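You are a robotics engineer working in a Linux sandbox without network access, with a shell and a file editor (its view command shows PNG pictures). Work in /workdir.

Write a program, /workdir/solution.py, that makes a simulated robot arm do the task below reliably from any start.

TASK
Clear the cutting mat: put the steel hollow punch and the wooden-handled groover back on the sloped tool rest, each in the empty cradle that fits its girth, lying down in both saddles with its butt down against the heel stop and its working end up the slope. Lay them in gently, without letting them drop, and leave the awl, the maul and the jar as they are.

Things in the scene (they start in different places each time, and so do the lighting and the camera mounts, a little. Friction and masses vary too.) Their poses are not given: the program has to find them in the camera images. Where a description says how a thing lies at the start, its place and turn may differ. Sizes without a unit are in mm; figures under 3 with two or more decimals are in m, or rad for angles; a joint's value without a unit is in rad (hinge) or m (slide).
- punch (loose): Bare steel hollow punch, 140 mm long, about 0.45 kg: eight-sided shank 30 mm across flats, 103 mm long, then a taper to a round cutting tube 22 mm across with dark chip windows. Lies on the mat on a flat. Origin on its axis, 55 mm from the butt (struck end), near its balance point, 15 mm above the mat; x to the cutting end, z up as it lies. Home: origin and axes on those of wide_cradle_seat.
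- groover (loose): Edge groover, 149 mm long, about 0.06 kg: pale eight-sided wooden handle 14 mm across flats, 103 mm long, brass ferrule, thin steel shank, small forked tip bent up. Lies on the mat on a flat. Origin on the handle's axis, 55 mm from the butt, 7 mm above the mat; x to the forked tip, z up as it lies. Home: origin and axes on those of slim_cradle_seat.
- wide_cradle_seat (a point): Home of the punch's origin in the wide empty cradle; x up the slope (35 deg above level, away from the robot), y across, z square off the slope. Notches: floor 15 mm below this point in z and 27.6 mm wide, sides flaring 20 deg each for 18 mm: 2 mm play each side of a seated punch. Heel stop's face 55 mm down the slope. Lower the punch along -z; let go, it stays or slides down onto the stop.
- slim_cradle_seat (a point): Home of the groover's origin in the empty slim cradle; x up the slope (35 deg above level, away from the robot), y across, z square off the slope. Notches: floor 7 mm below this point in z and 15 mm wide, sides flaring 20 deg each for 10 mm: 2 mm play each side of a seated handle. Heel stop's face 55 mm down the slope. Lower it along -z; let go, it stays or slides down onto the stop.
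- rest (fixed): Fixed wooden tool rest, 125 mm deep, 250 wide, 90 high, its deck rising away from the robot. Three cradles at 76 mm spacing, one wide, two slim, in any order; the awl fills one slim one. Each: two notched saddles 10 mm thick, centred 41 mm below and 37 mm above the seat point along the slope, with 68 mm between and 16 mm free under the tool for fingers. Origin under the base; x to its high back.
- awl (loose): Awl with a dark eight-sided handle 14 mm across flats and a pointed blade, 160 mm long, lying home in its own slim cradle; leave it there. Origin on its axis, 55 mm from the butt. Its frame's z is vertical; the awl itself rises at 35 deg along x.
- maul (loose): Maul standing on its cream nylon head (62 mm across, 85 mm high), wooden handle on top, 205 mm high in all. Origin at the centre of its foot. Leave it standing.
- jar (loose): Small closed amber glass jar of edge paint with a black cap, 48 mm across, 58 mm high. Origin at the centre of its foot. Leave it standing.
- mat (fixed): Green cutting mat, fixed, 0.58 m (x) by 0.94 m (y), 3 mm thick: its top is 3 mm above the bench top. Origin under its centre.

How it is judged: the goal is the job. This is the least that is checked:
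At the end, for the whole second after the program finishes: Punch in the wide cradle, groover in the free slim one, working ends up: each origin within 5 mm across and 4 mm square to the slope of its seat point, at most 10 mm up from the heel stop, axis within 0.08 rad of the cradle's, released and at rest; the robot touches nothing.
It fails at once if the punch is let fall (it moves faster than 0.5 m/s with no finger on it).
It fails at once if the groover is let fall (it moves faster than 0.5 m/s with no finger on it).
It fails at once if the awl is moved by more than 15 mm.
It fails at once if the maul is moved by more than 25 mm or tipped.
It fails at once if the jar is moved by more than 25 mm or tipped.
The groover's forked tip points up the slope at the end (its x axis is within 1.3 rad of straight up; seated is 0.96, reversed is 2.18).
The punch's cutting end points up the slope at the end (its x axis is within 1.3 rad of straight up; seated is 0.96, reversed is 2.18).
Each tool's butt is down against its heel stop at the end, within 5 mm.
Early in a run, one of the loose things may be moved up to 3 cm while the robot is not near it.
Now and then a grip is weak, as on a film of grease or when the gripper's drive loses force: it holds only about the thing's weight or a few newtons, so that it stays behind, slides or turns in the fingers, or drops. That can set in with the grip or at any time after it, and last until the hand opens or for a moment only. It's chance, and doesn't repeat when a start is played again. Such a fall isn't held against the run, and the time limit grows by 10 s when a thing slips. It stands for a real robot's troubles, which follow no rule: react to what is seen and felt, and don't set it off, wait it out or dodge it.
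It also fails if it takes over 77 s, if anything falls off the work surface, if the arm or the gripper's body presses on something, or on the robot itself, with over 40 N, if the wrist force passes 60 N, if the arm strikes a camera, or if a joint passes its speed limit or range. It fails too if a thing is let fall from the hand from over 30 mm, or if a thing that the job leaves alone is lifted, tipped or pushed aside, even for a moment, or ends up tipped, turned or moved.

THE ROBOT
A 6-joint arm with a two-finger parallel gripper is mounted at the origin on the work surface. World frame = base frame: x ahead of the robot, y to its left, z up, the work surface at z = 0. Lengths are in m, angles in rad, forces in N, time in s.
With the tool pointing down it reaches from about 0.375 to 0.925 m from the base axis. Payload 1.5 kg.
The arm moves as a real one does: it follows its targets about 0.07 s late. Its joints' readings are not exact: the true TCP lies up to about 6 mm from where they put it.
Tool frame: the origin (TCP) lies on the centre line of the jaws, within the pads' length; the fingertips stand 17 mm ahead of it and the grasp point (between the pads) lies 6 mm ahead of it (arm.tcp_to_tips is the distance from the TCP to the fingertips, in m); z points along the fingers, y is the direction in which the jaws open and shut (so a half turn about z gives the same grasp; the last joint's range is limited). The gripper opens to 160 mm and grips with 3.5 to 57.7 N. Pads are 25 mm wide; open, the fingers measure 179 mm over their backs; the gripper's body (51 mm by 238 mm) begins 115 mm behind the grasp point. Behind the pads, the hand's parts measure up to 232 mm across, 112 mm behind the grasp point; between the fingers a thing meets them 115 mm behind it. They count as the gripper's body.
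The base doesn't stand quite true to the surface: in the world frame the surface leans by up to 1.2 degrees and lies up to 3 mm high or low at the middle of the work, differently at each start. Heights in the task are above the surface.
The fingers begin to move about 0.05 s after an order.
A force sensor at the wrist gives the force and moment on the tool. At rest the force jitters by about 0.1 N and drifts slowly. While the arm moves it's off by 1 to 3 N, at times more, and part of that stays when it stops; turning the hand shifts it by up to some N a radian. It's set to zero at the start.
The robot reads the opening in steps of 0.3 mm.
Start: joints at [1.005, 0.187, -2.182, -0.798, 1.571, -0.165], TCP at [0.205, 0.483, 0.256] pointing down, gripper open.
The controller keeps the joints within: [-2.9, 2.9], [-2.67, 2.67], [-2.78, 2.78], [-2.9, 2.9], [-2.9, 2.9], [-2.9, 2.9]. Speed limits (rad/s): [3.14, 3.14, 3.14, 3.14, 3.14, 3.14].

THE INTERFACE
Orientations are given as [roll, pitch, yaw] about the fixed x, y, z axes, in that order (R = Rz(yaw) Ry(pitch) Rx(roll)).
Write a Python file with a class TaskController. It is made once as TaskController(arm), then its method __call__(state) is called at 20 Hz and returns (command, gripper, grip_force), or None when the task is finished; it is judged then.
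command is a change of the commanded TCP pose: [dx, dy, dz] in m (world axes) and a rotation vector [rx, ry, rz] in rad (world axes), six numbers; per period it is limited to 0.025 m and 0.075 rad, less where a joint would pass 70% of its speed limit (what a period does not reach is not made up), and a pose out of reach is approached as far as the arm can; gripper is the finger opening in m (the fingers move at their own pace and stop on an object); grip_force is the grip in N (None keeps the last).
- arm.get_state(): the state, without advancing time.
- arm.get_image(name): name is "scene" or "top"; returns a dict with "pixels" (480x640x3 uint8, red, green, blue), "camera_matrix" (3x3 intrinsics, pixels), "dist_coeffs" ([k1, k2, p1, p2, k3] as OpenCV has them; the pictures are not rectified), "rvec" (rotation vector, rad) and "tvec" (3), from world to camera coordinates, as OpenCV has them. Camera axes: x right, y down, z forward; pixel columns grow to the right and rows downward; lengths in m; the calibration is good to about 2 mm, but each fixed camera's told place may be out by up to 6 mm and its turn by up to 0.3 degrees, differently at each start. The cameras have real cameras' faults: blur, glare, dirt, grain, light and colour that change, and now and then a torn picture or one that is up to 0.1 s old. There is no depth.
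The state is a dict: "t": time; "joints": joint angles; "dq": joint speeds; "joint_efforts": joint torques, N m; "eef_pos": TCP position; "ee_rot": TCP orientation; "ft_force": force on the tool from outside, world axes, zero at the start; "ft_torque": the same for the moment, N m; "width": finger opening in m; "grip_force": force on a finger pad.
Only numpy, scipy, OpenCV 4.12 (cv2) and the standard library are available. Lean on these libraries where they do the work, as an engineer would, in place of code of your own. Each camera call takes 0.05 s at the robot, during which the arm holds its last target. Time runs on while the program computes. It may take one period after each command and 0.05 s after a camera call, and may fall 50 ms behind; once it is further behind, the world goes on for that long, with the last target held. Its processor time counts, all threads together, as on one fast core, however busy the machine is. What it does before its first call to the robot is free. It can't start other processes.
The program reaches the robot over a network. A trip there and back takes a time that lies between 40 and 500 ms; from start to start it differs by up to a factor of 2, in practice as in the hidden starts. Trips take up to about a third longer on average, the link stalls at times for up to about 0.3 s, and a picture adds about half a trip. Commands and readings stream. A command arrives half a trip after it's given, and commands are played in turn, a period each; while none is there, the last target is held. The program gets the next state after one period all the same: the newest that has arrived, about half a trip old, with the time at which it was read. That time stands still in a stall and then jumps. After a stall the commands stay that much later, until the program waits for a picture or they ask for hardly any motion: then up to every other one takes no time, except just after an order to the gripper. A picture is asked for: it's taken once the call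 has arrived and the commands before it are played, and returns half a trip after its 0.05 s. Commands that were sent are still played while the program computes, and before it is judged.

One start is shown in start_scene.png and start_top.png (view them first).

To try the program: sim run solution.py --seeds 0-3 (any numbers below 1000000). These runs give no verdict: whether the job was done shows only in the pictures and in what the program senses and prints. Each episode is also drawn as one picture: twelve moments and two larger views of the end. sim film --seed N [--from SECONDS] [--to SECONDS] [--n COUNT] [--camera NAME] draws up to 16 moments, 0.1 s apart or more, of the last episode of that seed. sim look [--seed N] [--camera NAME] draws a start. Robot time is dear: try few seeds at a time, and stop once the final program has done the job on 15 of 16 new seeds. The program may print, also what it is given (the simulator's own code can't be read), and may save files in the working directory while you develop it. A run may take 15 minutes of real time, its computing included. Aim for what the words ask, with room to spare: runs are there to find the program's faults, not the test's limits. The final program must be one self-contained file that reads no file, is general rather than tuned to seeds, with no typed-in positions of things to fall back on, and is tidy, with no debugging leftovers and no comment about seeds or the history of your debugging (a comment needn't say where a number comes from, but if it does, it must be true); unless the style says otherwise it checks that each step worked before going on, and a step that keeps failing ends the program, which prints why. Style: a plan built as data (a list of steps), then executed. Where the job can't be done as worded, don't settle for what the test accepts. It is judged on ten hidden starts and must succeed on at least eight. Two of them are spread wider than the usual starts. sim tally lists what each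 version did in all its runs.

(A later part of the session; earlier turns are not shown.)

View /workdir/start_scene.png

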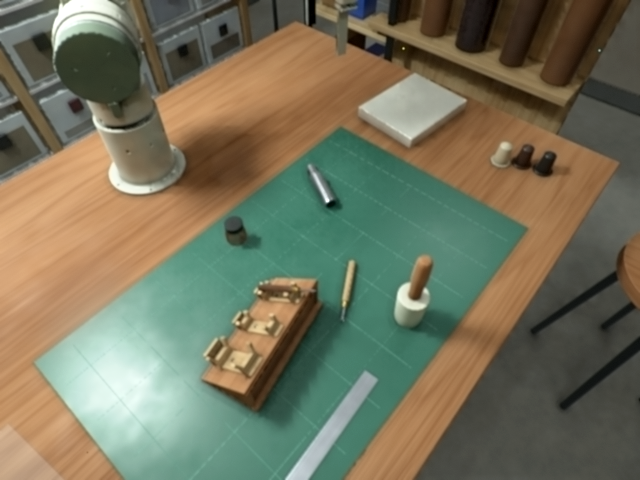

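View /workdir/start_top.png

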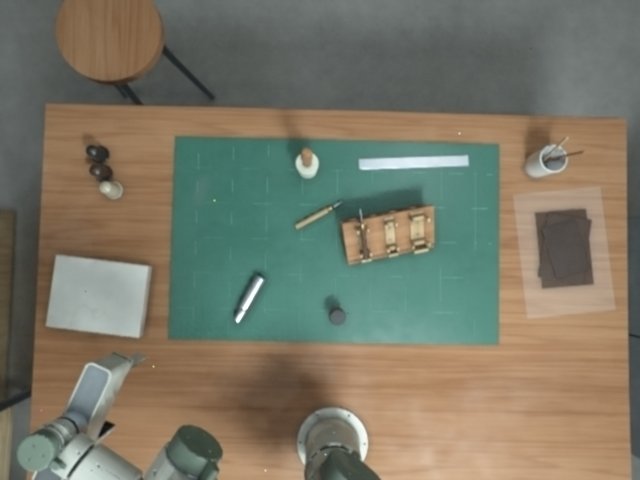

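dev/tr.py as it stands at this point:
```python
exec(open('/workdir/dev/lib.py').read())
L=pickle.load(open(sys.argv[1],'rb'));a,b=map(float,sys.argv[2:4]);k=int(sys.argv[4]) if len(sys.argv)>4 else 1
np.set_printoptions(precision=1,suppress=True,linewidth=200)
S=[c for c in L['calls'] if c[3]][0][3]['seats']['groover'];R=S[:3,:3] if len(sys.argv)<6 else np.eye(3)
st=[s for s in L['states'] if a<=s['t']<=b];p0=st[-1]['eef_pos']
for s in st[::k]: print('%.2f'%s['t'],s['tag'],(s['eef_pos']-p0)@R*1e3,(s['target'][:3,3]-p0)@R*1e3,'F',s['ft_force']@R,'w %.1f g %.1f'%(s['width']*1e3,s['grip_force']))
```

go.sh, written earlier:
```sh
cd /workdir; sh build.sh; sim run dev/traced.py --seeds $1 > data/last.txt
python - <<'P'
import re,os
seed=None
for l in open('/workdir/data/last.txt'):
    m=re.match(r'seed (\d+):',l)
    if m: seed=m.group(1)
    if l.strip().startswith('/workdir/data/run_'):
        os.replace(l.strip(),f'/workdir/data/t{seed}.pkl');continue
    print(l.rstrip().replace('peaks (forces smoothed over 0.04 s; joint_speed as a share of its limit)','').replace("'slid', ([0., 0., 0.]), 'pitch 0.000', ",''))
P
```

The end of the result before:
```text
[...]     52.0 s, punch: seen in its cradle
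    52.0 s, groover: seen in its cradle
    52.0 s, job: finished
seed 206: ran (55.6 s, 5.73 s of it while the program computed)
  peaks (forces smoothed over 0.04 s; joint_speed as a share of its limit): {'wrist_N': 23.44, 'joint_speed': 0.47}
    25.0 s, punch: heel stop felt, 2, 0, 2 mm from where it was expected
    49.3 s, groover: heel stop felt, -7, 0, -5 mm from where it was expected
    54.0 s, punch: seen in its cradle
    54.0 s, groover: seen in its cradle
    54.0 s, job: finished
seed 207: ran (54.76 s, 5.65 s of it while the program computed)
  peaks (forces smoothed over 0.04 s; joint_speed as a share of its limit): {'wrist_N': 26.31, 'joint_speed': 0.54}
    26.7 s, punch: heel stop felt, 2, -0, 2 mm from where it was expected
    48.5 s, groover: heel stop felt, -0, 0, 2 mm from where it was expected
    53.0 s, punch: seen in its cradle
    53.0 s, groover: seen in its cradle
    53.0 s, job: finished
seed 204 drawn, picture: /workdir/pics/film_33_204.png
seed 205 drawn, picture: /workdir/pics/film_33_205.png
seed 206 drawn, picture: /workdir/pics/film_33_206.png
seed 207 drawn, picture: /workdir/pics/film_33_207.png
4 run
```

```bash
cd /workdir && cat > dev/ends.py <<'E'
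import cv2,sys,glob,os,numpy as np
rows=[]
for s in sys.argv[1:]:
    f=max(glob.glob(f'/workdir/pics/film_*_{s}.png'),key=os.path.getmtime);im=cv2.imread(f)[675:]
    a=cv2.resize(im[160:280,300:460],None,fx=3,fy=3,interpolation=cv2.INTER_CUBIC);b=cv2.resize(im[230:410,720:960],None,fx=2,fy=2,interpolation=cv2.INTER_CUBIC)
    r=np.hstack([a,b]);cv2.putText(r,s,(5,25),0,.9,(0,255,255),2);rows.append(r)
while len(rows)%2: rows.append(rows[0]*0)
cv2.imwrite('/workdir/data/z.png',np.vstack([np.hstack(rows[i:i+2]) for i in range(0,len(rows),2)]))
E
python dev/ends.py 204 205 206 207; sh dev/go.sh 206
```

View /workdir/data/z.png

```text
seed 206: ran (52.87 s, 5.48 s of it while the program computed)
  : {'wrist_N': 21.56, 'joint_speed': 0.47}
  printed:
    0.0-3.0 survey None (('awl', 'groover', 'punch'), ([ 606.9, -179.4]), {'maul': 0, 'groover': 903, 'jar': 0, 'punch': 2495})
    4.7-6.7 confirm punch (([627.8, 238.5,  13.9]), 0.41, 'lean 0.00 flip 0', ([-1.4,  2. ,  1. ]))
    6.7-10.7 grip punch (([-1.4,  2. ,  1.5]), 29.9)
    11.7-12.8 inspect punch ('off', ([-1.4,  2. ,  1.5]), 'grip 49', 0, 2495)
    15.4-16.8 inspect punch ('off', ([-0.2, -1.6,  1.3]), 'grip 49', 0, 2495)
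    24.5 s, punch: heel stop felt, 2, 0, 2 mm from where it was expected
    16.8-24.5 seat punch (([ 1.9, -0.1,  1.4]), [(22.1, ([-4.7,  0.7,  4.5])), (24.5, ([ 3.9, -1. ,  1.3]))])
    28.6-29.8 confirm groover (([469.5, 259.4,   3.8]), -3.1, 'lean 0.00 flip 0', ([0.6, 1.6, 2.9]))
    29.8-33.5 grip groover (([0.6, 1.6, 0.6]), 13.7)
    34.5-35.5 inspect groover ('off', ([0.6, 1.6, 0.6]), 'grip 35', 0, 903)
    38.8-39.9 inspect groover ('off', ([ 0. , -1.5,  0.8]), 'grip 35', 0, 903)
    46.6 s, groover: heel stop felt, 3, 0, 1 mm from where it was expected
    39.9-46.6 seat groover (([ 2.6, -0.1,  1.5]), [(44.2, ([-4.8,  0.8,  4.4])), (46.6, ([ 1.4, -0.2,  5. ]))])
    51.1 s, punch: seen in its cradle
    47.7-51.1 check punch (([-1.7, -1.1, -2. ]), ([  0. ,   6.8, -11.1]))
    51.1 s, groover: seen in its cradle
    51.1-51.1 check groover (([ 1.9, -0.6, -1. ]), ([  0. ,  -6.8, -13. ]))
    51.1 s, job: finished
seed 206 drawn, picture: /workdir/pics/film_34_206.png
1 run
```

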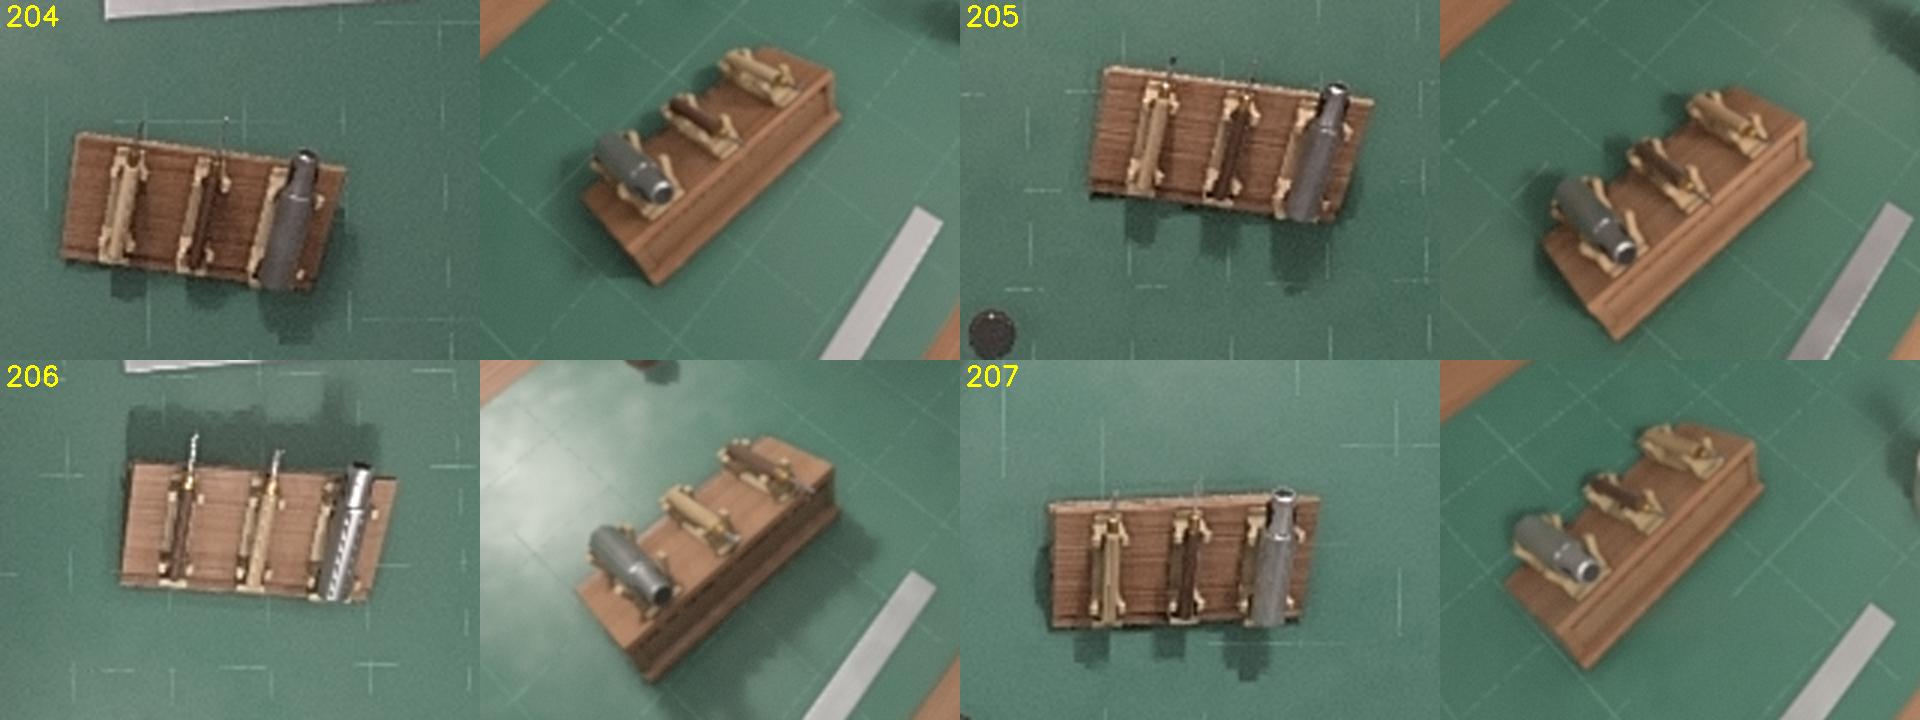

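```bash
cd /workdir && export OPENBLAS_NUM_THREADS=1; python dev/tr.py data/t206.pkl 43.5 47 1
```

```text
43.52 seat [7.6 0.4 1.6] [ 7.4  0.2 -0. ] F [ 1.   0.4 -1.2] w 14.0 g 14.0
43.57 seat [7.6 0.4 1.3] [ 7.4  0.2 -0.4] F [ 1.   0.5 -1.1] w 14.0 g 14.0
43.62 seat [7.6 0.4 1. ] [ 7.4  0.2 -0.7] F [ 0.9  0.6 -1.3] w 14.0 g 14.0
43.67 seat [7.6 0.4 0.7] [ 7.4  0.2 -1. ] F [ 1.   0.5 -1.2] w 14.0 g 14.0
43.73 seat [7.6 0.4 0.4] [ 7.4  0.2 -1.3] F [0.8 0.7 0.3] w 14.0 g 14.0
43.77 seat [7.6 0.3 0.2] [ 7.4  0.2 -1.7] F [0.4 0.7 1.4] w 14.0 g 14.0
43.82 seat [ 7.7  0.2 -0. ] [ 7.4  0.2 -2. ] F [0.4 0.5 2. ] w 14.0 g 14.0
43.87 seat [ 7.8  0.2 -0.2] [7.4 0.2 0.5] F [-0.4  0.8  5.3] w 14.0 g 14.0
43.92 seat [ 8.   0.  -0.2] [7.4 0.2 0.5] F [-1.2  0.9  8.9] w 14.0 g 14.0
43.98 seat [ 8.2 -0.  -0.2] [7.4 0.2 0.5] F [-2.   1.3 12.8] w 14.0 g 14.0
44.01 seat [ 8.3 -0.1 -0.3] [7.4 0.2 0.5] F [-2.4  1.3 14.6] w 14.0 g 14.0
44.07 seat [ 8.5 -0.2 -0.3] [7.4 0.2 0.5] F [-2.3  1.3 16.6] w 14.0 g 14.0
44.12 seat [ 8.4 -0.2 -0.2] [7.4 0.2 0.5] F [ 1.8 -0.6  5.4] w 14.0 g 14.0
44.17 seat [ 8.   0.4 -0.1] [7.4 0.2 0.5] F [1.1 0.5 0.3] w 14.0 g 14.0
44.23 seat [ 7.6  0.9 -0.2] [7.4 0.2 1. ] F [ 1.4  0.7 -0.7] w 14.0 g 4.5
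44.27 seat [ 7.5  0.7 -0.1] [7.4 0.2 1. ] F [ 0.9  0.2 -0.7] w 14.0 g 3.4
44.30 seat [ 7.4  0.7 -0.2] [7.  0.2 1. ] F [ 0.9  0.3 -0.7] w 14.0 g 3.3
44.36 seat [ 7.4  0.9 -0.1] [6.7 0.2 1. ] F [ 0.9  0.7 -0.8] w 14.0 g 3.3
44.42 seat [ 7.3  0.9 -0.1] [6.4 0.2 1. ] F [ 1.   0.7 -1. ] w 14.0 g 3.3
44.48 seat [7.3 0.9 0.2] [6.1 0.2 1. ] F [ 1.1  0.7 -1.2] w 14.0 g 3.3
44.52 seat [7.3 1.  0.5] [5.7 0.2 1. ] F [ 1.1  1.  -0.9] w 14.0 g 3.3
44.57 seat [7.2 1.  0.6] [5.4 0.2 1. ] F [ 1.1  0.7 -0.8] w 14.0 g 3.3
44.62 seat [7.  0.8 0.7] [5.1 0.2 1. ] F [ 0.6  0.6 -1.2] w 14.0 g 3.3
44.67 seat [7.2 0.6 1.1] [5.1 0.2 1. ] F [ 1.1  0.6 -0.5] w 14.0 g 3.3
44.71 seat [7.2 0.5 1.3] [5.1 0.2 1. ] F [ 1.1  0.7 -0.8] w 14.0 g 3.3
44.76 seat [6.8 0.4 1.3] [4.8 0.2 1. ] F [ 1.1  0.9 -0.4] w 14.0 g 3.3
44.82 seat [6.3 0.3 1.3] [4.4 0.2 1. ] F [1.3 0.6 0. ] w 14.0 g 14.0
44.85 seat [6.1 0.3 1.3] [4.1 0.2 1. ] F [1.4 0.8 0.2] w 14.0 g 14.0
44.90 seat [5.8 0.3 1.3] [3.8 0.2 1. ] F [1.2 0.7 0.9] w 14.0 g 14.0
44.97 seat [5.7 0.3 1.3] [3.6 0.2 1. ] F [1.3 0.8 1. ] w 14.0 g 14.0
45.02 seat [5.6 0.3 1.3] [3.5 0.2 1. ] F [1.6 0.7 0.8] w 14.0 g 14.0
45.06 seat [5.4 0.3 1.3] [3.3 0.2 1. ] F [1.3 0.6 1.1] w 14.0 g 14.0
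45.12 seat [4.9 0.3 1.3] [3.  0.2 1. ] F [1.6 0.7 1.6] w 14.0 g 14.0
45.17 seat [4.5 0.3 1.3] [2.6 0.2 1. ] F [1.5 0.8 2.2] w 14.0 g 14.0
45.23 seat [4.2 0.3 1.3] [2.3 0.2 1. ] F [1.7 0.7 2.5] w 14.0 g 14.0
45.27 seat [4.1 0.3 1.3] [2.1 0.2 1. ] F [1.7 0.8 2.6] w 14.0 g 14.0
45.32 seat [4.  0.3 1.3] [1.9 0.2 1. ] F [2.  0.6 2.5] w 14.0 g 14.0
45.37 seat [3.8 0.3 1.3] [1.7 0.2 1. ] F [1.9 0.8 3. ] w 14.0 g 14.0
45.42 seat [3.4 0.3 1.3] [1.4 0.2 1. ] F [1.9 0.6 3.2] w 14.0 g 14.0
45.48 seat [3.  0.3 1.3] [1.1 0.2 1. ] F [1.9 0.5 3.8] w 14.0 g 14.0
45.52 seat [2.8 0.3 1.3] [0.7 0.2 1. ] F [2.  0.5 4.1] w 14.0 g 14.0
45.56 seat [2.6 0.3 1.3] [0.5 0.2 1. ] F [2.1 0.8 4.3] w 14.0 g 14.0
45.62 seat [2.4 0.3 1.3] [0.3 0.2 1. ] F [2.1 0.7 4.4] w 14.0 g 14.0
45.67 seat [2.2 0.3 1.3] [0.1 0.2 1. ] F [2.2 0.6 4.4] w 14.0 g 14.0
45.72 seat [1.9 0.3 1.3] [-0.2  0.2  1. ] F [2.4 0.6 4.7] w 14.0 g 14.0
45.77 seat [1.8 0.3 1.3] [-0.3  0.2  1. ] F [4.3 0.1 2.9] w 14.0 g 14.0
45.81 seat [1.8 0.3 1.3] [2.5 0.2 1. ] F [5.  0.2 2.5] w 14.0 g 14.0
45.88 seat [1.8 0.3 1.3] [2.5 0.2 1. ] F [ 6.2 -0.1  1.7] w 14.0 g 14.0
45.92 seat [1.8 0.4 1.3] [2.5 0.2 1. ] F [ 7.1 -0.1  0.7] w 14.0 g 14.0
45.97 seat [1.7 0.4 1.4] [2.5 0.2 1. ] F [ 8.6 -0.2 -0. ] w 14.0 g 14.0
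46.02 seat [1.7 0.5 1.4] [2.5 0.2 1. ] F [ 9.2 -0.2  0. ] w 14.0 g 14.0
46.06 seat [1.8 0.4 1.3] [2.5 0.2 1. ] F [7.1 0.4 3.8] w 14.0 g 14.0
46.12 seat [1.8 0.3 1.3] [2.5 0.2 1. ] F [3.5 1.  4.3] w 14.0 g 14.0
46.17 seat [1.9 0.2 1.3] [2.5 0.2 1. ] F [3.2 1.3 4.6] w 14.0 g 14.0
46.22 seat [1.8 0.2 1.3] [2.5 0.2 1. ] F [3.4 1.4 5. ] w 14.0 g 14.0
46.26 seat [1.9 0.2 1.3] [2.5 0.2 1. ] F [3.3 1.2 5. ] w 14.0 g 14.0
46.32 seat [1.8 0.2 1.3] [2.5 0.2 1. ] F [3.3 1.3 5.2] w 14.0 g 14.0
46.38 seat [1.8 0.2 1.3] [2.5 0.2 1. ] F [3.3 1.3 4.9] w 14.0 g 14.0
46.42 seat [1.8 0.2 1.3] [2.5 0.2 1. ] F [3.3 1.4 5.1] w 14.0 g 14.0
46.48 seat [1.8 0.2 1.3] [2.5 0.2 1. ] F [3.4 1.3 5. ] w 14.0 g 14.0
46.52 seat [1.8 0.2 1.3] [2.5 0.2 1. ] F [3.3 1.2 5.1] w 14.0 g 14.0
46.57 release [1.8 0.2 1.3] [2.5 0.2 1. ] F [3.4 1.3 5. ] w 14.0 g 14.0
46.62 release [1.9 0.2 1.3] [2.5 0.2 1. ] F [3.3 1.4 5. ] w 14.0 g 14.0
46.67 release [1.9 0.2 1.3] [2.5 0.2 1. ] F [3.3 1.2 5.1] w 14.0 g 14.0
46.71 release [1.8 0.2 1.3] [2.5 0.2 1. ] F [3.2 1.4 5. ] w 14.0 g 14.0
46.77 release [1.9 0.2 1.3] [2.5 0.2 1. ] F [3.3 1.3 5. ] w 14.0 g 14.0
46.82 release [ 0.4 -0.2  0.5] [2.5 0.2 1. ] F [ 0.8 -0.3 -2.2] w 17.0 g 0.0
46.88 release [-0.5 -0.2 -0.1] [2.5 0.2 1. ] F [ 0.2  0.  -1.5] w 25.9 g 0.0
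46.92 release [ 0.3 -0.2  0.3] [2.5 0.2 1.2] F [2.  0.5 0.3] w 29.6 g 0.0
46.97 release [0. 0. 0.] [2.5 0.2 1.8] F [ 1.   0.5 -0.6] w 31.2 g 0.0
```

```bash
cd /workdir && sim run solution.py --seeds 208-211 | grep -v "^  printed\|drawn"; python dev/ends.py 208 209 210 211
```

View /workdir/data/z.png

```text
seed 208: ran (53.17 s, 5.28 s of it while the program computed)
  peaks (forces smoothed over 0.04 s; joint_speed as a share of its limit): {'wrist_N': 24.89, 'joint_speed': 0.47}
    24.4 s, punch: heel stop felt, 3, 0, 6 mm from where it was expected
    46.9 s, groover: heel stop felt, -2, 0, 4 mm from where it was expected
    51.4 s, punch: seen in its cradle
    51.4 s, groover: seen in its cradle
    51.4 s, job: finished
seed 209: ran (64.28 s, 6.52 s of it while the program computed)
  peaks (forces smoothed over 0.04 s; joint_speed as a share of its limit): {'wrist_N': 23.63, 'joint_speed': 0.5}
    34.4 s, punch: heel stop felt, -4, -0, 4 mm from where it was expected
    57.7 s, groover: heel stop felt, 2, 0, 3 mm from where it was expected
    62.4 s, punch: seen in its cradle
    62.4 s, groover: seen in its cradle
    62.4 s, job: finished
seed 210: ran (51.43 s, 5.23 s of it while the program computed)
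  peaks (forces smoothed over 0.04 s; joint_speed as a share of its limit): {'wrist_N': 20.83, 'joint_speed': 0.55}
    25.0 s, punch: heel stop felt, -4, 0, 3 mm from where it was expected
    45.0 s, groover: heel stop felt, 0, 0, 3 mm from where it was expected
    49.6 s, punch: seen in its cradle
    49.6 s, groover: seen in its cradle
    49.6 s, job: finished
seed 211: ran (56.44 s, 5.3 s of it while the program computed)
  peaks (forces smoothed over 0.04 s; joint_speed as a share of its limit): {'wrist_N': 23.71, 'joint_speed': 0.42}
    25.8 s, punch: heel stop felt, -2, -0, 1 mm from where it was expected
    48.7 s, groover: heel stop felt, -2, 0, 2 mm from where it was expected
    54.6 s, punch: seen in its cradle
    54.6 s, groover: seen in its cradle
    54.6 s, job: finished
4 run
```

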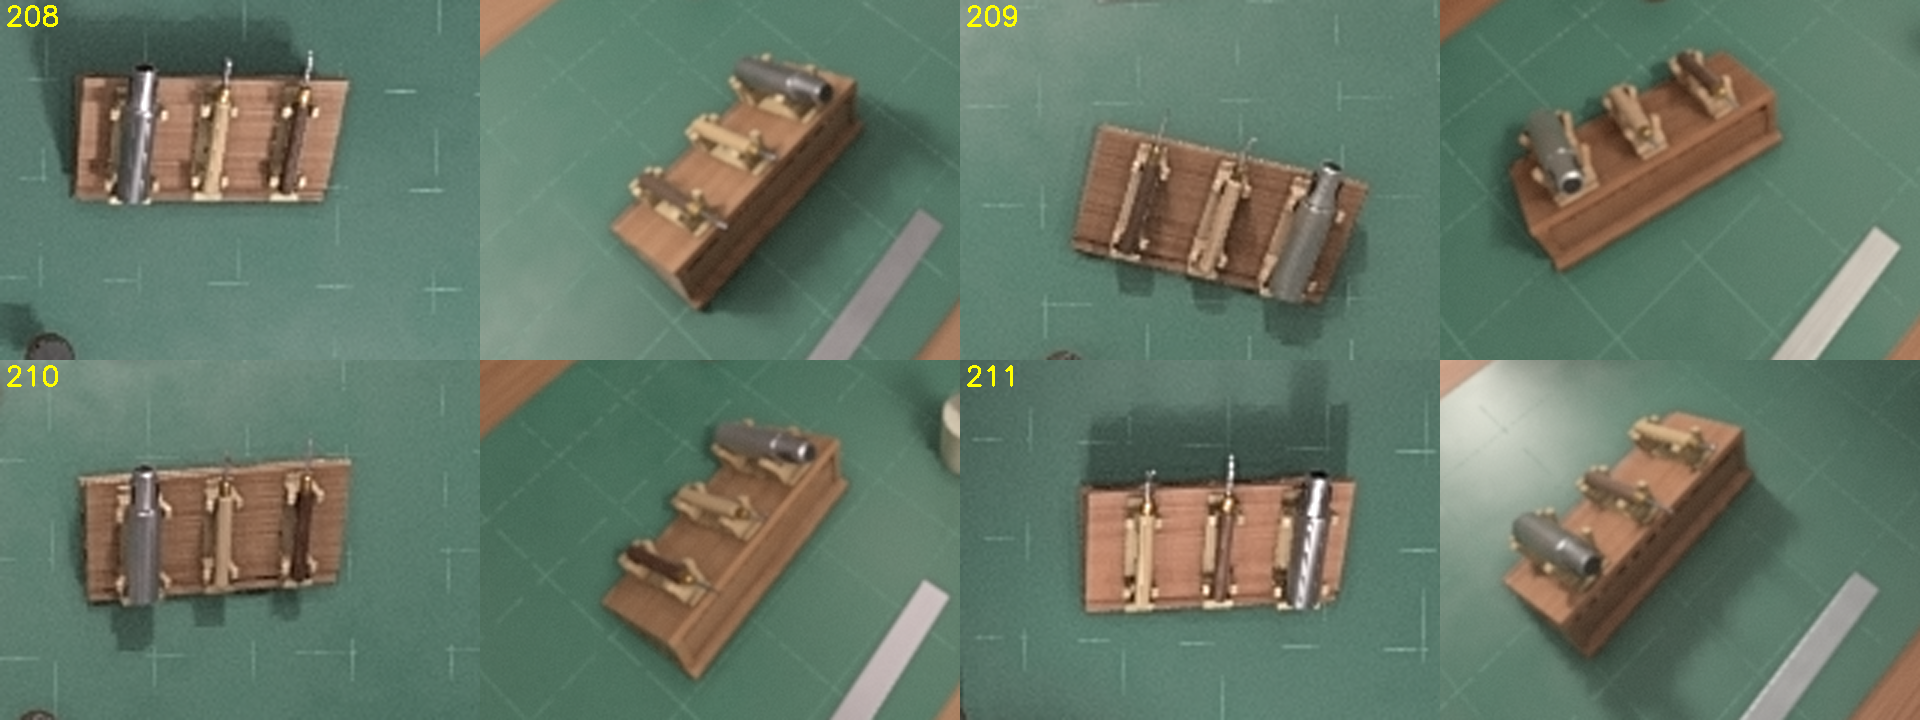

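```bash
cd /workdir && sim film --seed 209 --from 4 --to 35 --n 16; sim run solution.py --seeds 212-215 | grep -v "^  printed\|drawn"; python dev/ends.py 212 213 214 215; ls -t pics | grep part | head -1
```

View /workdir/data/z.png

```text
picture: /workdir/pics/part_1_209.png
seed 212: ran (56.24 s, 5.16 s of it while the program computed)
  peaks (forces smoothed over 0.04 s; joint_speed as a share of its limit): {'wrist_N': 27.2, 'joint_speed': 0.51}
    25.2 s, punch: heel stop felt, 1, -0, 3 mm from where it was expected
    48.4 s, groover: heel stop felt, -5, 0, 2 mm from where it was expected
    54.5 s, punch: seen in its cradle
    54.5 s, groover: seen in its cradle
    54.5 s, job: finished
seed 213: ran (51.82 s, 4.9 s of it while the program computed)
  peaks (forces smoothed over 0.04 s; joint_speed as a share of its limit): {'wrist_N': 25.88, 'joint_speed': 0.51}
    24.3 s, punch: heel stop felt, 2, -0, 2 mm from where it was expected
    45.1 s, groover: heel stop felt, 3, 0, 2 mm from where it was expected
    50.0 s, punch: seen in its cradle
    50.0 s, groover: seen in its cradle
    50.0 s, job: finished
seed 214: ran (54.18 s, 5.96 s of it while the program computed)
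  peaks (forces smoothed over 0.04 s; joint_speed as a share of its limit): {'wrist_N': 26.74, 'joint_speed': 0.54}
    25.1 s, punch: heel stop felt, -2, 0, 2 mm from where it was expected
    47.9 s, groover: heel stop felt, -1, -0, 2 mm from where it was expected
    52.3 s, punch: seen in its cradle
    52.3 s, groover: seen in its cradle
    52.3 s, job: finished
seed 215: ran (53.03 s, 4.69 s of it while the program computed)
  peaks (forces smoothed over 0.04 s; joint_speed as a share of its limit): {'wrist_N': 28.16, 'joint_speed': 0.54}
    25.0 s, punch: heel stop felt, -2, -0, 4 mm from where it was expected
    46.4 s, groover: heel stop felt, -1, 0, 4 mm from where it was expected
    51.3 s, punch: seen in its cradle
    51.3 s, groover: seen in its cradle
    51.3 s, job: finished
4 run
part_1_209.png
```

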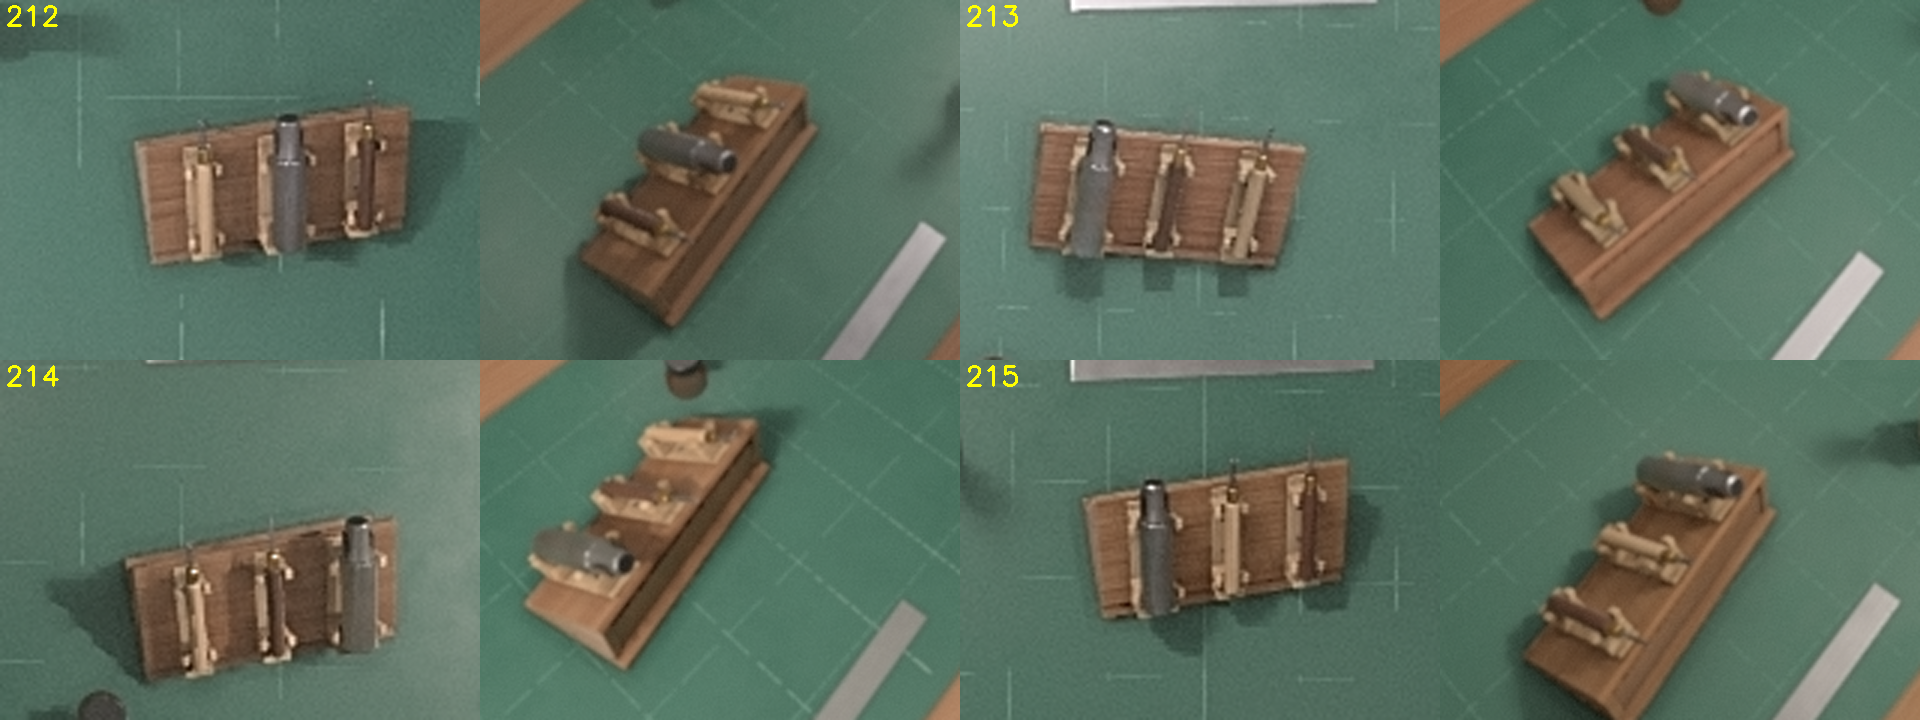

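View /workdir/pics/part_1_209.png

```bash
cd /workdir && sim run solution.py --seeds 216-219 | grep -v "^  printed\|drawn"; python dev/ends.py 216 217 218 219; sim tally | tail -8
```

View /workdir/data/z.png

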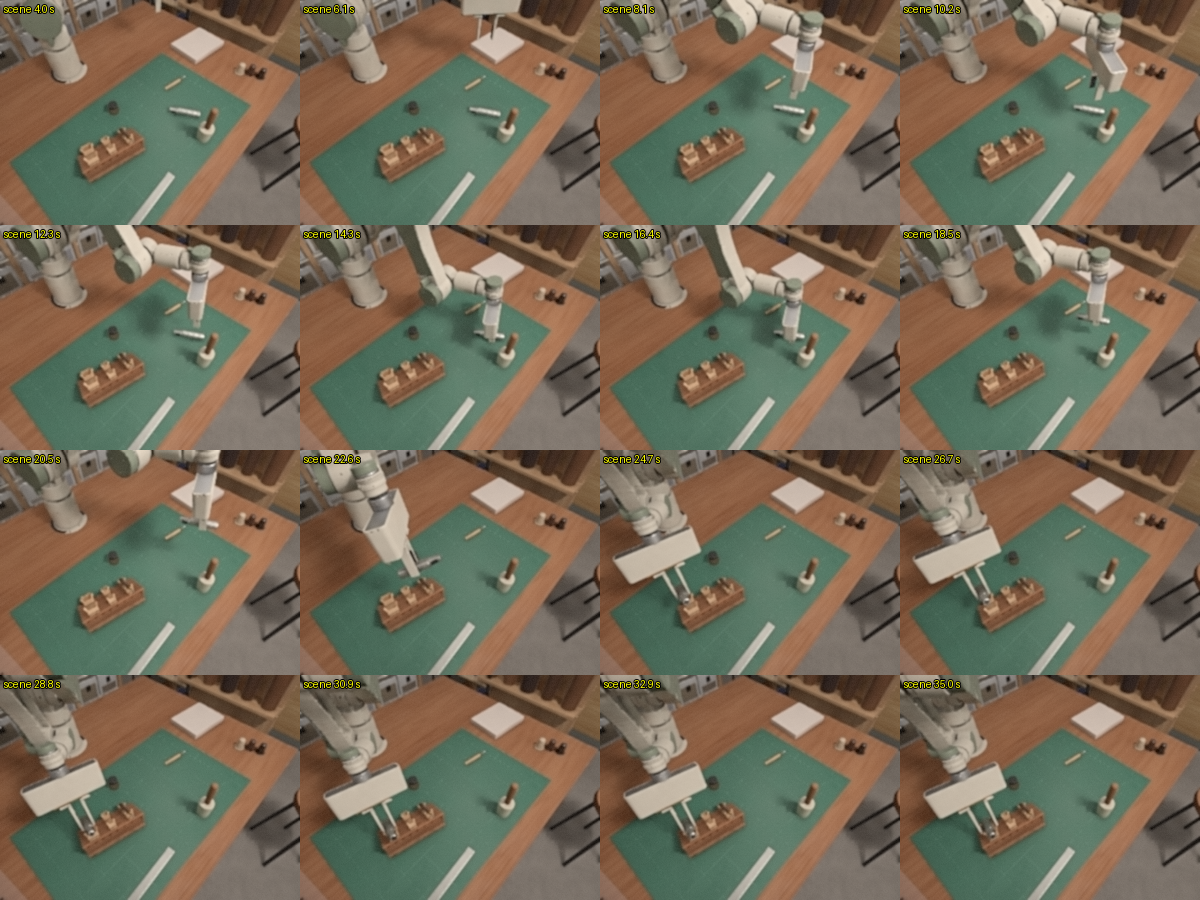

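```text
seed 216: ran (52.89 s, 5.62 s of it while the program computed)
  peaks (forces smoothed over 0.04 s; joint_speed as a share of its limit): {'wrist_N': 24.28, 'joint_speed': 0.45}
    24.7 s, punch: heel stop felt, 4, 0, 4 mm from where it was expected
    46.6 s, groover: heel stop felt, -2, -0, 3 mm from where it was expected
    51.1 s, punch: seen in its cradle
    51.1 s, groover: seen in its cradle
    51.1 s, job: finished
seed 217: ran (48.25 s, 5.09 s of it while the program computed)
  peaks (forces smoothed over 0.04 s; joint_speed as a share of its limit): {'wrist_N': 30.61, 'joint_speed': 0.54}
    24.5 s, punch: heel stop felt, -0, 0, 3 mm from where it was expected
    42.3 s, groover: heel stop felt, 4, -0, 2 mm from where it was expected
    46.5 s, punch: seen in its cradle
    46.5 s, groover: seen in its cradle
    46.5 s, job: finished
seed 218: ran (52.57 s, 4.93 s of it while the program computed)
  peaks (forces smoothed over 0.04 s; joint_speed as a share of its limit): {'wrist_N': 24.98, 'joint_speed': 0.46}
    25.4 s, punch: heel stop felt, 0, 0, 2 mm from where it was expected
    45.9 s, groover: heel stop felt, 5, -0, 3 mm from where it was expected
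    50.8 s, punch: seen in its cradle
    50.8 s, groover: seen in its cradle
    50.8 s, job: finished
seed 219: ran (50.48 s, 5.92 s of it while the program computed)
  peaks (forces smoothed over 0.04 s; joint_speed as a share of its limit): {'wrist_N': 21.55, 'joint_speed': 0.47}
    23.3 s, punch: heel stop felt, -2, 0, 2 mm from where it was expected
    44.4 s, groover: heel stop felt, -1, -0, 2 mm from where it was expected
    48.8 s, punch: seen in its cradle
    48.8 s, groover: seen in its cradle
    48.8 s, job: finished
4 run
version 7, dev/traced.py: 3 runs, on seeds 29,39,43; peak wrist force 38 N, highest fall 0 mm, largest shift of a thing to be left alone 0 mm
version 8, dev/traced.py: 3 runs, on seeds 29,39,110; peak wrist force 32 N, highest fall 0 mm, largest shift of a thing to be left alone 0 mm
version 9, dev/traced.py: 2 runs, on seeds 3,110; peak wrist force 30 N, highest fall 5 mm, largest shift of a thing to be left alone 0 mm
version 10, dev/traced.py: 1 runs, on seeds 3; peak wrist force 22 N, highest fall 0 mm, largest shift of a thing to be left alone 0 mm
version 11, solution.py: 4 runs, on seeds 200-203; peak wrist force 23 N, highest fall 0 mm, largest shift of a thing to be left alone 0 mm
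version 12, dev/traced.py: 1 runs, on seeds 200; peak wrist force 18 N, highest fall 0 mm, largest shift of a thing to be left alone 0 mm
version 13, solution.py as it stands: 16 runs, on seeds 204-219; peak wrist force 31 N, highest fall 0 mm, largest shift of a thing to be left alone 0 mm
version 14, dev/traced.py: 1 runs, on seeds 206; peak wrist force 22 N, highest fall 0 mm, largest shift of a thing to be left alone 0 mm
```

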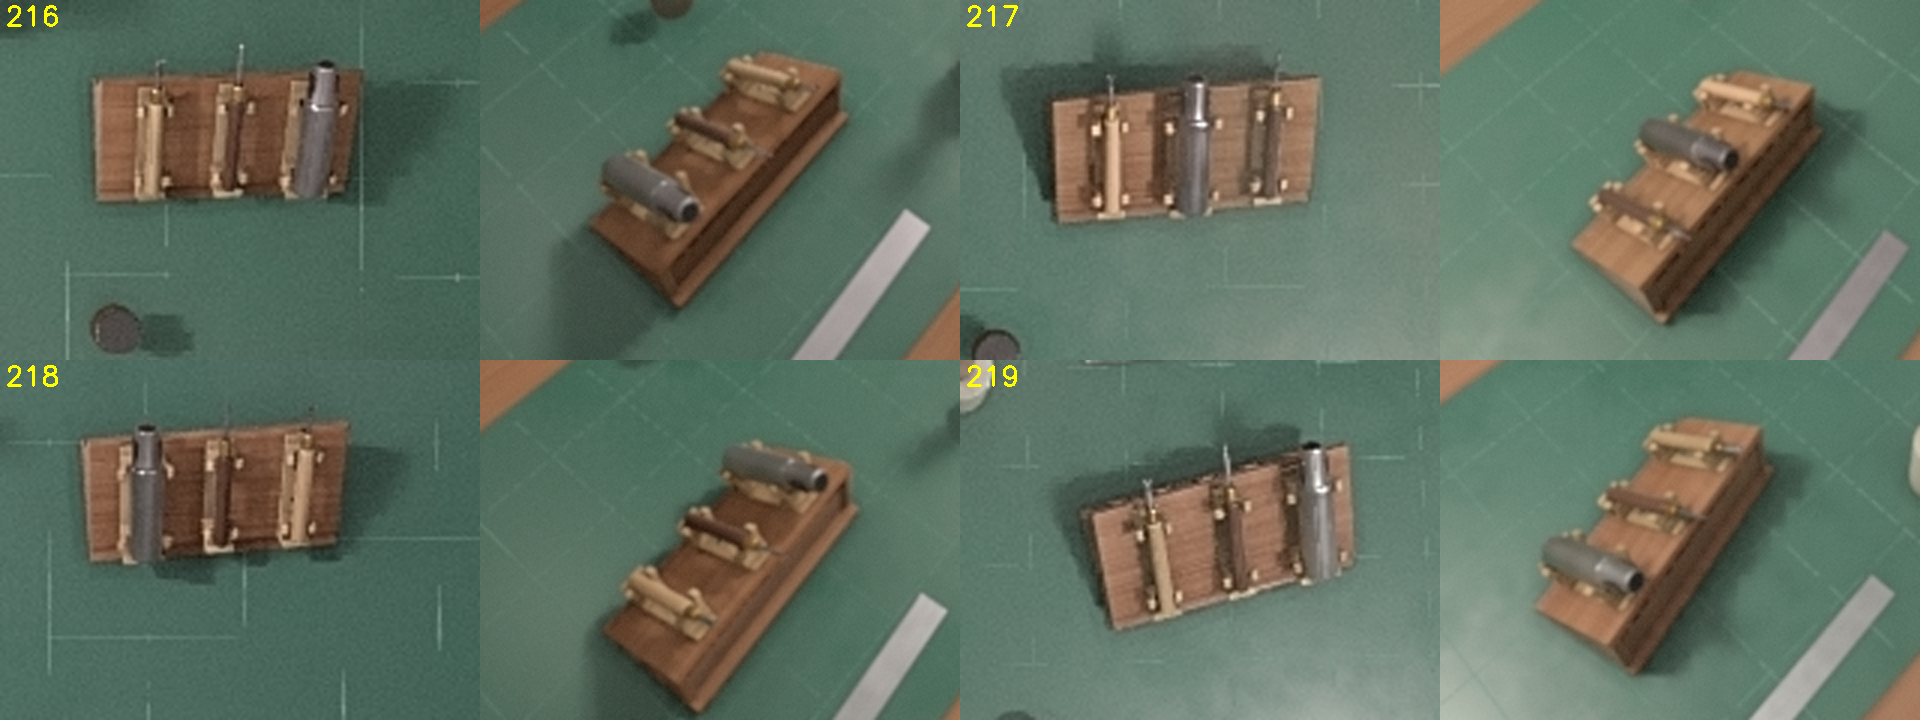

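```bash
cd /workdir && wc -l solution.py; grep -n -i "seed\|dbg\|debug\|pickle\|open(\|TODO" solution.py; grep -n "^import\|^from" solution.py; awk 'length>120' solution.py | wc -l; sim tally | cut -c1-200
```

```text
1580 solution.py
1220:    def open(self, width):
1477:        yield from robot.open(2 * THINGS[name].radius + 0.018)
1499:        yield from robot.open(2 * thing.radius + JAW_PLAY)
1508:            yield from robot.open(2 * THINGS[name].radius + 0.018)
8:import copy
9:import itertools
10:from collections import Counter, deque
11:from dataclasses import dataclass
13:import cv2
14:import numpy as np
15:from scipy.optimize import least_squares
16:from scipy.spatial.transform import Rotation
0
versions 1-2: 3 runs
version 3, dev/traced.py: 2 runs, on seeds 1-2; peak wrist force 23 N, highest fall 0 mm, largest shift of a thing to be left alone 0 mm
version 4, dev/traced.py: 3 runs, on seeds 1,3,20; peak wrist force 35 N, highest fall 6 mm, largest shift of a thing to be left alone 0 mm
version 5, dev/collect.py: 4 runs, on seeds 3-4,6,20; peak wrist force 27 N, highest fall 2 mm, largest shift of a thing to be left alone 0 mm
version 6, dev/traced.py: 3 runs, on seeds 4,6,20; peak wrist force 25 N, highest fall 0 mm, largest shift of a thing to be left alone 0 mm
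version 7, dev/traced.py: 3 runs, on seeds 29,39,43; peak wrist force 38 N, highest fall 0 mm, largest shift of a thing to be left alone 0 mm
version 8, dev/traced.py: 3 runs, on seeds 29,39,110; peak wrist force 32 N, highest fall 0 mm, largest shift of a thing to be left alone 0 mm
version 9, dev/traced.py: 2 runs, on seeds 3,110; peak wrist force 30 N, highest fall 5 mm, largest shift of a thing to be left alone 0 mm
version 10, dev/traced.py: 1 runs, on seeds 3; peak wrist force 22 N, highest fall 0 mm, largest shift of a thing to be left alone 0 mm
version 11, solution.py: 4 runs, on seeds 200-203; peak wrist force 23 N, highest fall 0 mm, largest shift of a thing to be left alone 0 mm
version 12, dev/traced.py: 1 runs, on seeds 200; peak wrist force 18 N, highest fall 0 mm, largest shift of a thing to be left alone 0 mm
version 13, solution.py as it stands: 16 runs, on seeds 204-219; peak wrist force 31 N, highest fall 0 mm, largest shift of a thing to be left alone 0 mm
version 14, dev/traced.py: 1 runs, on seeds 206; peak wrist force 22 N, highest fall 0 mm, largest shift of a thing to be left alone 0 mm
```

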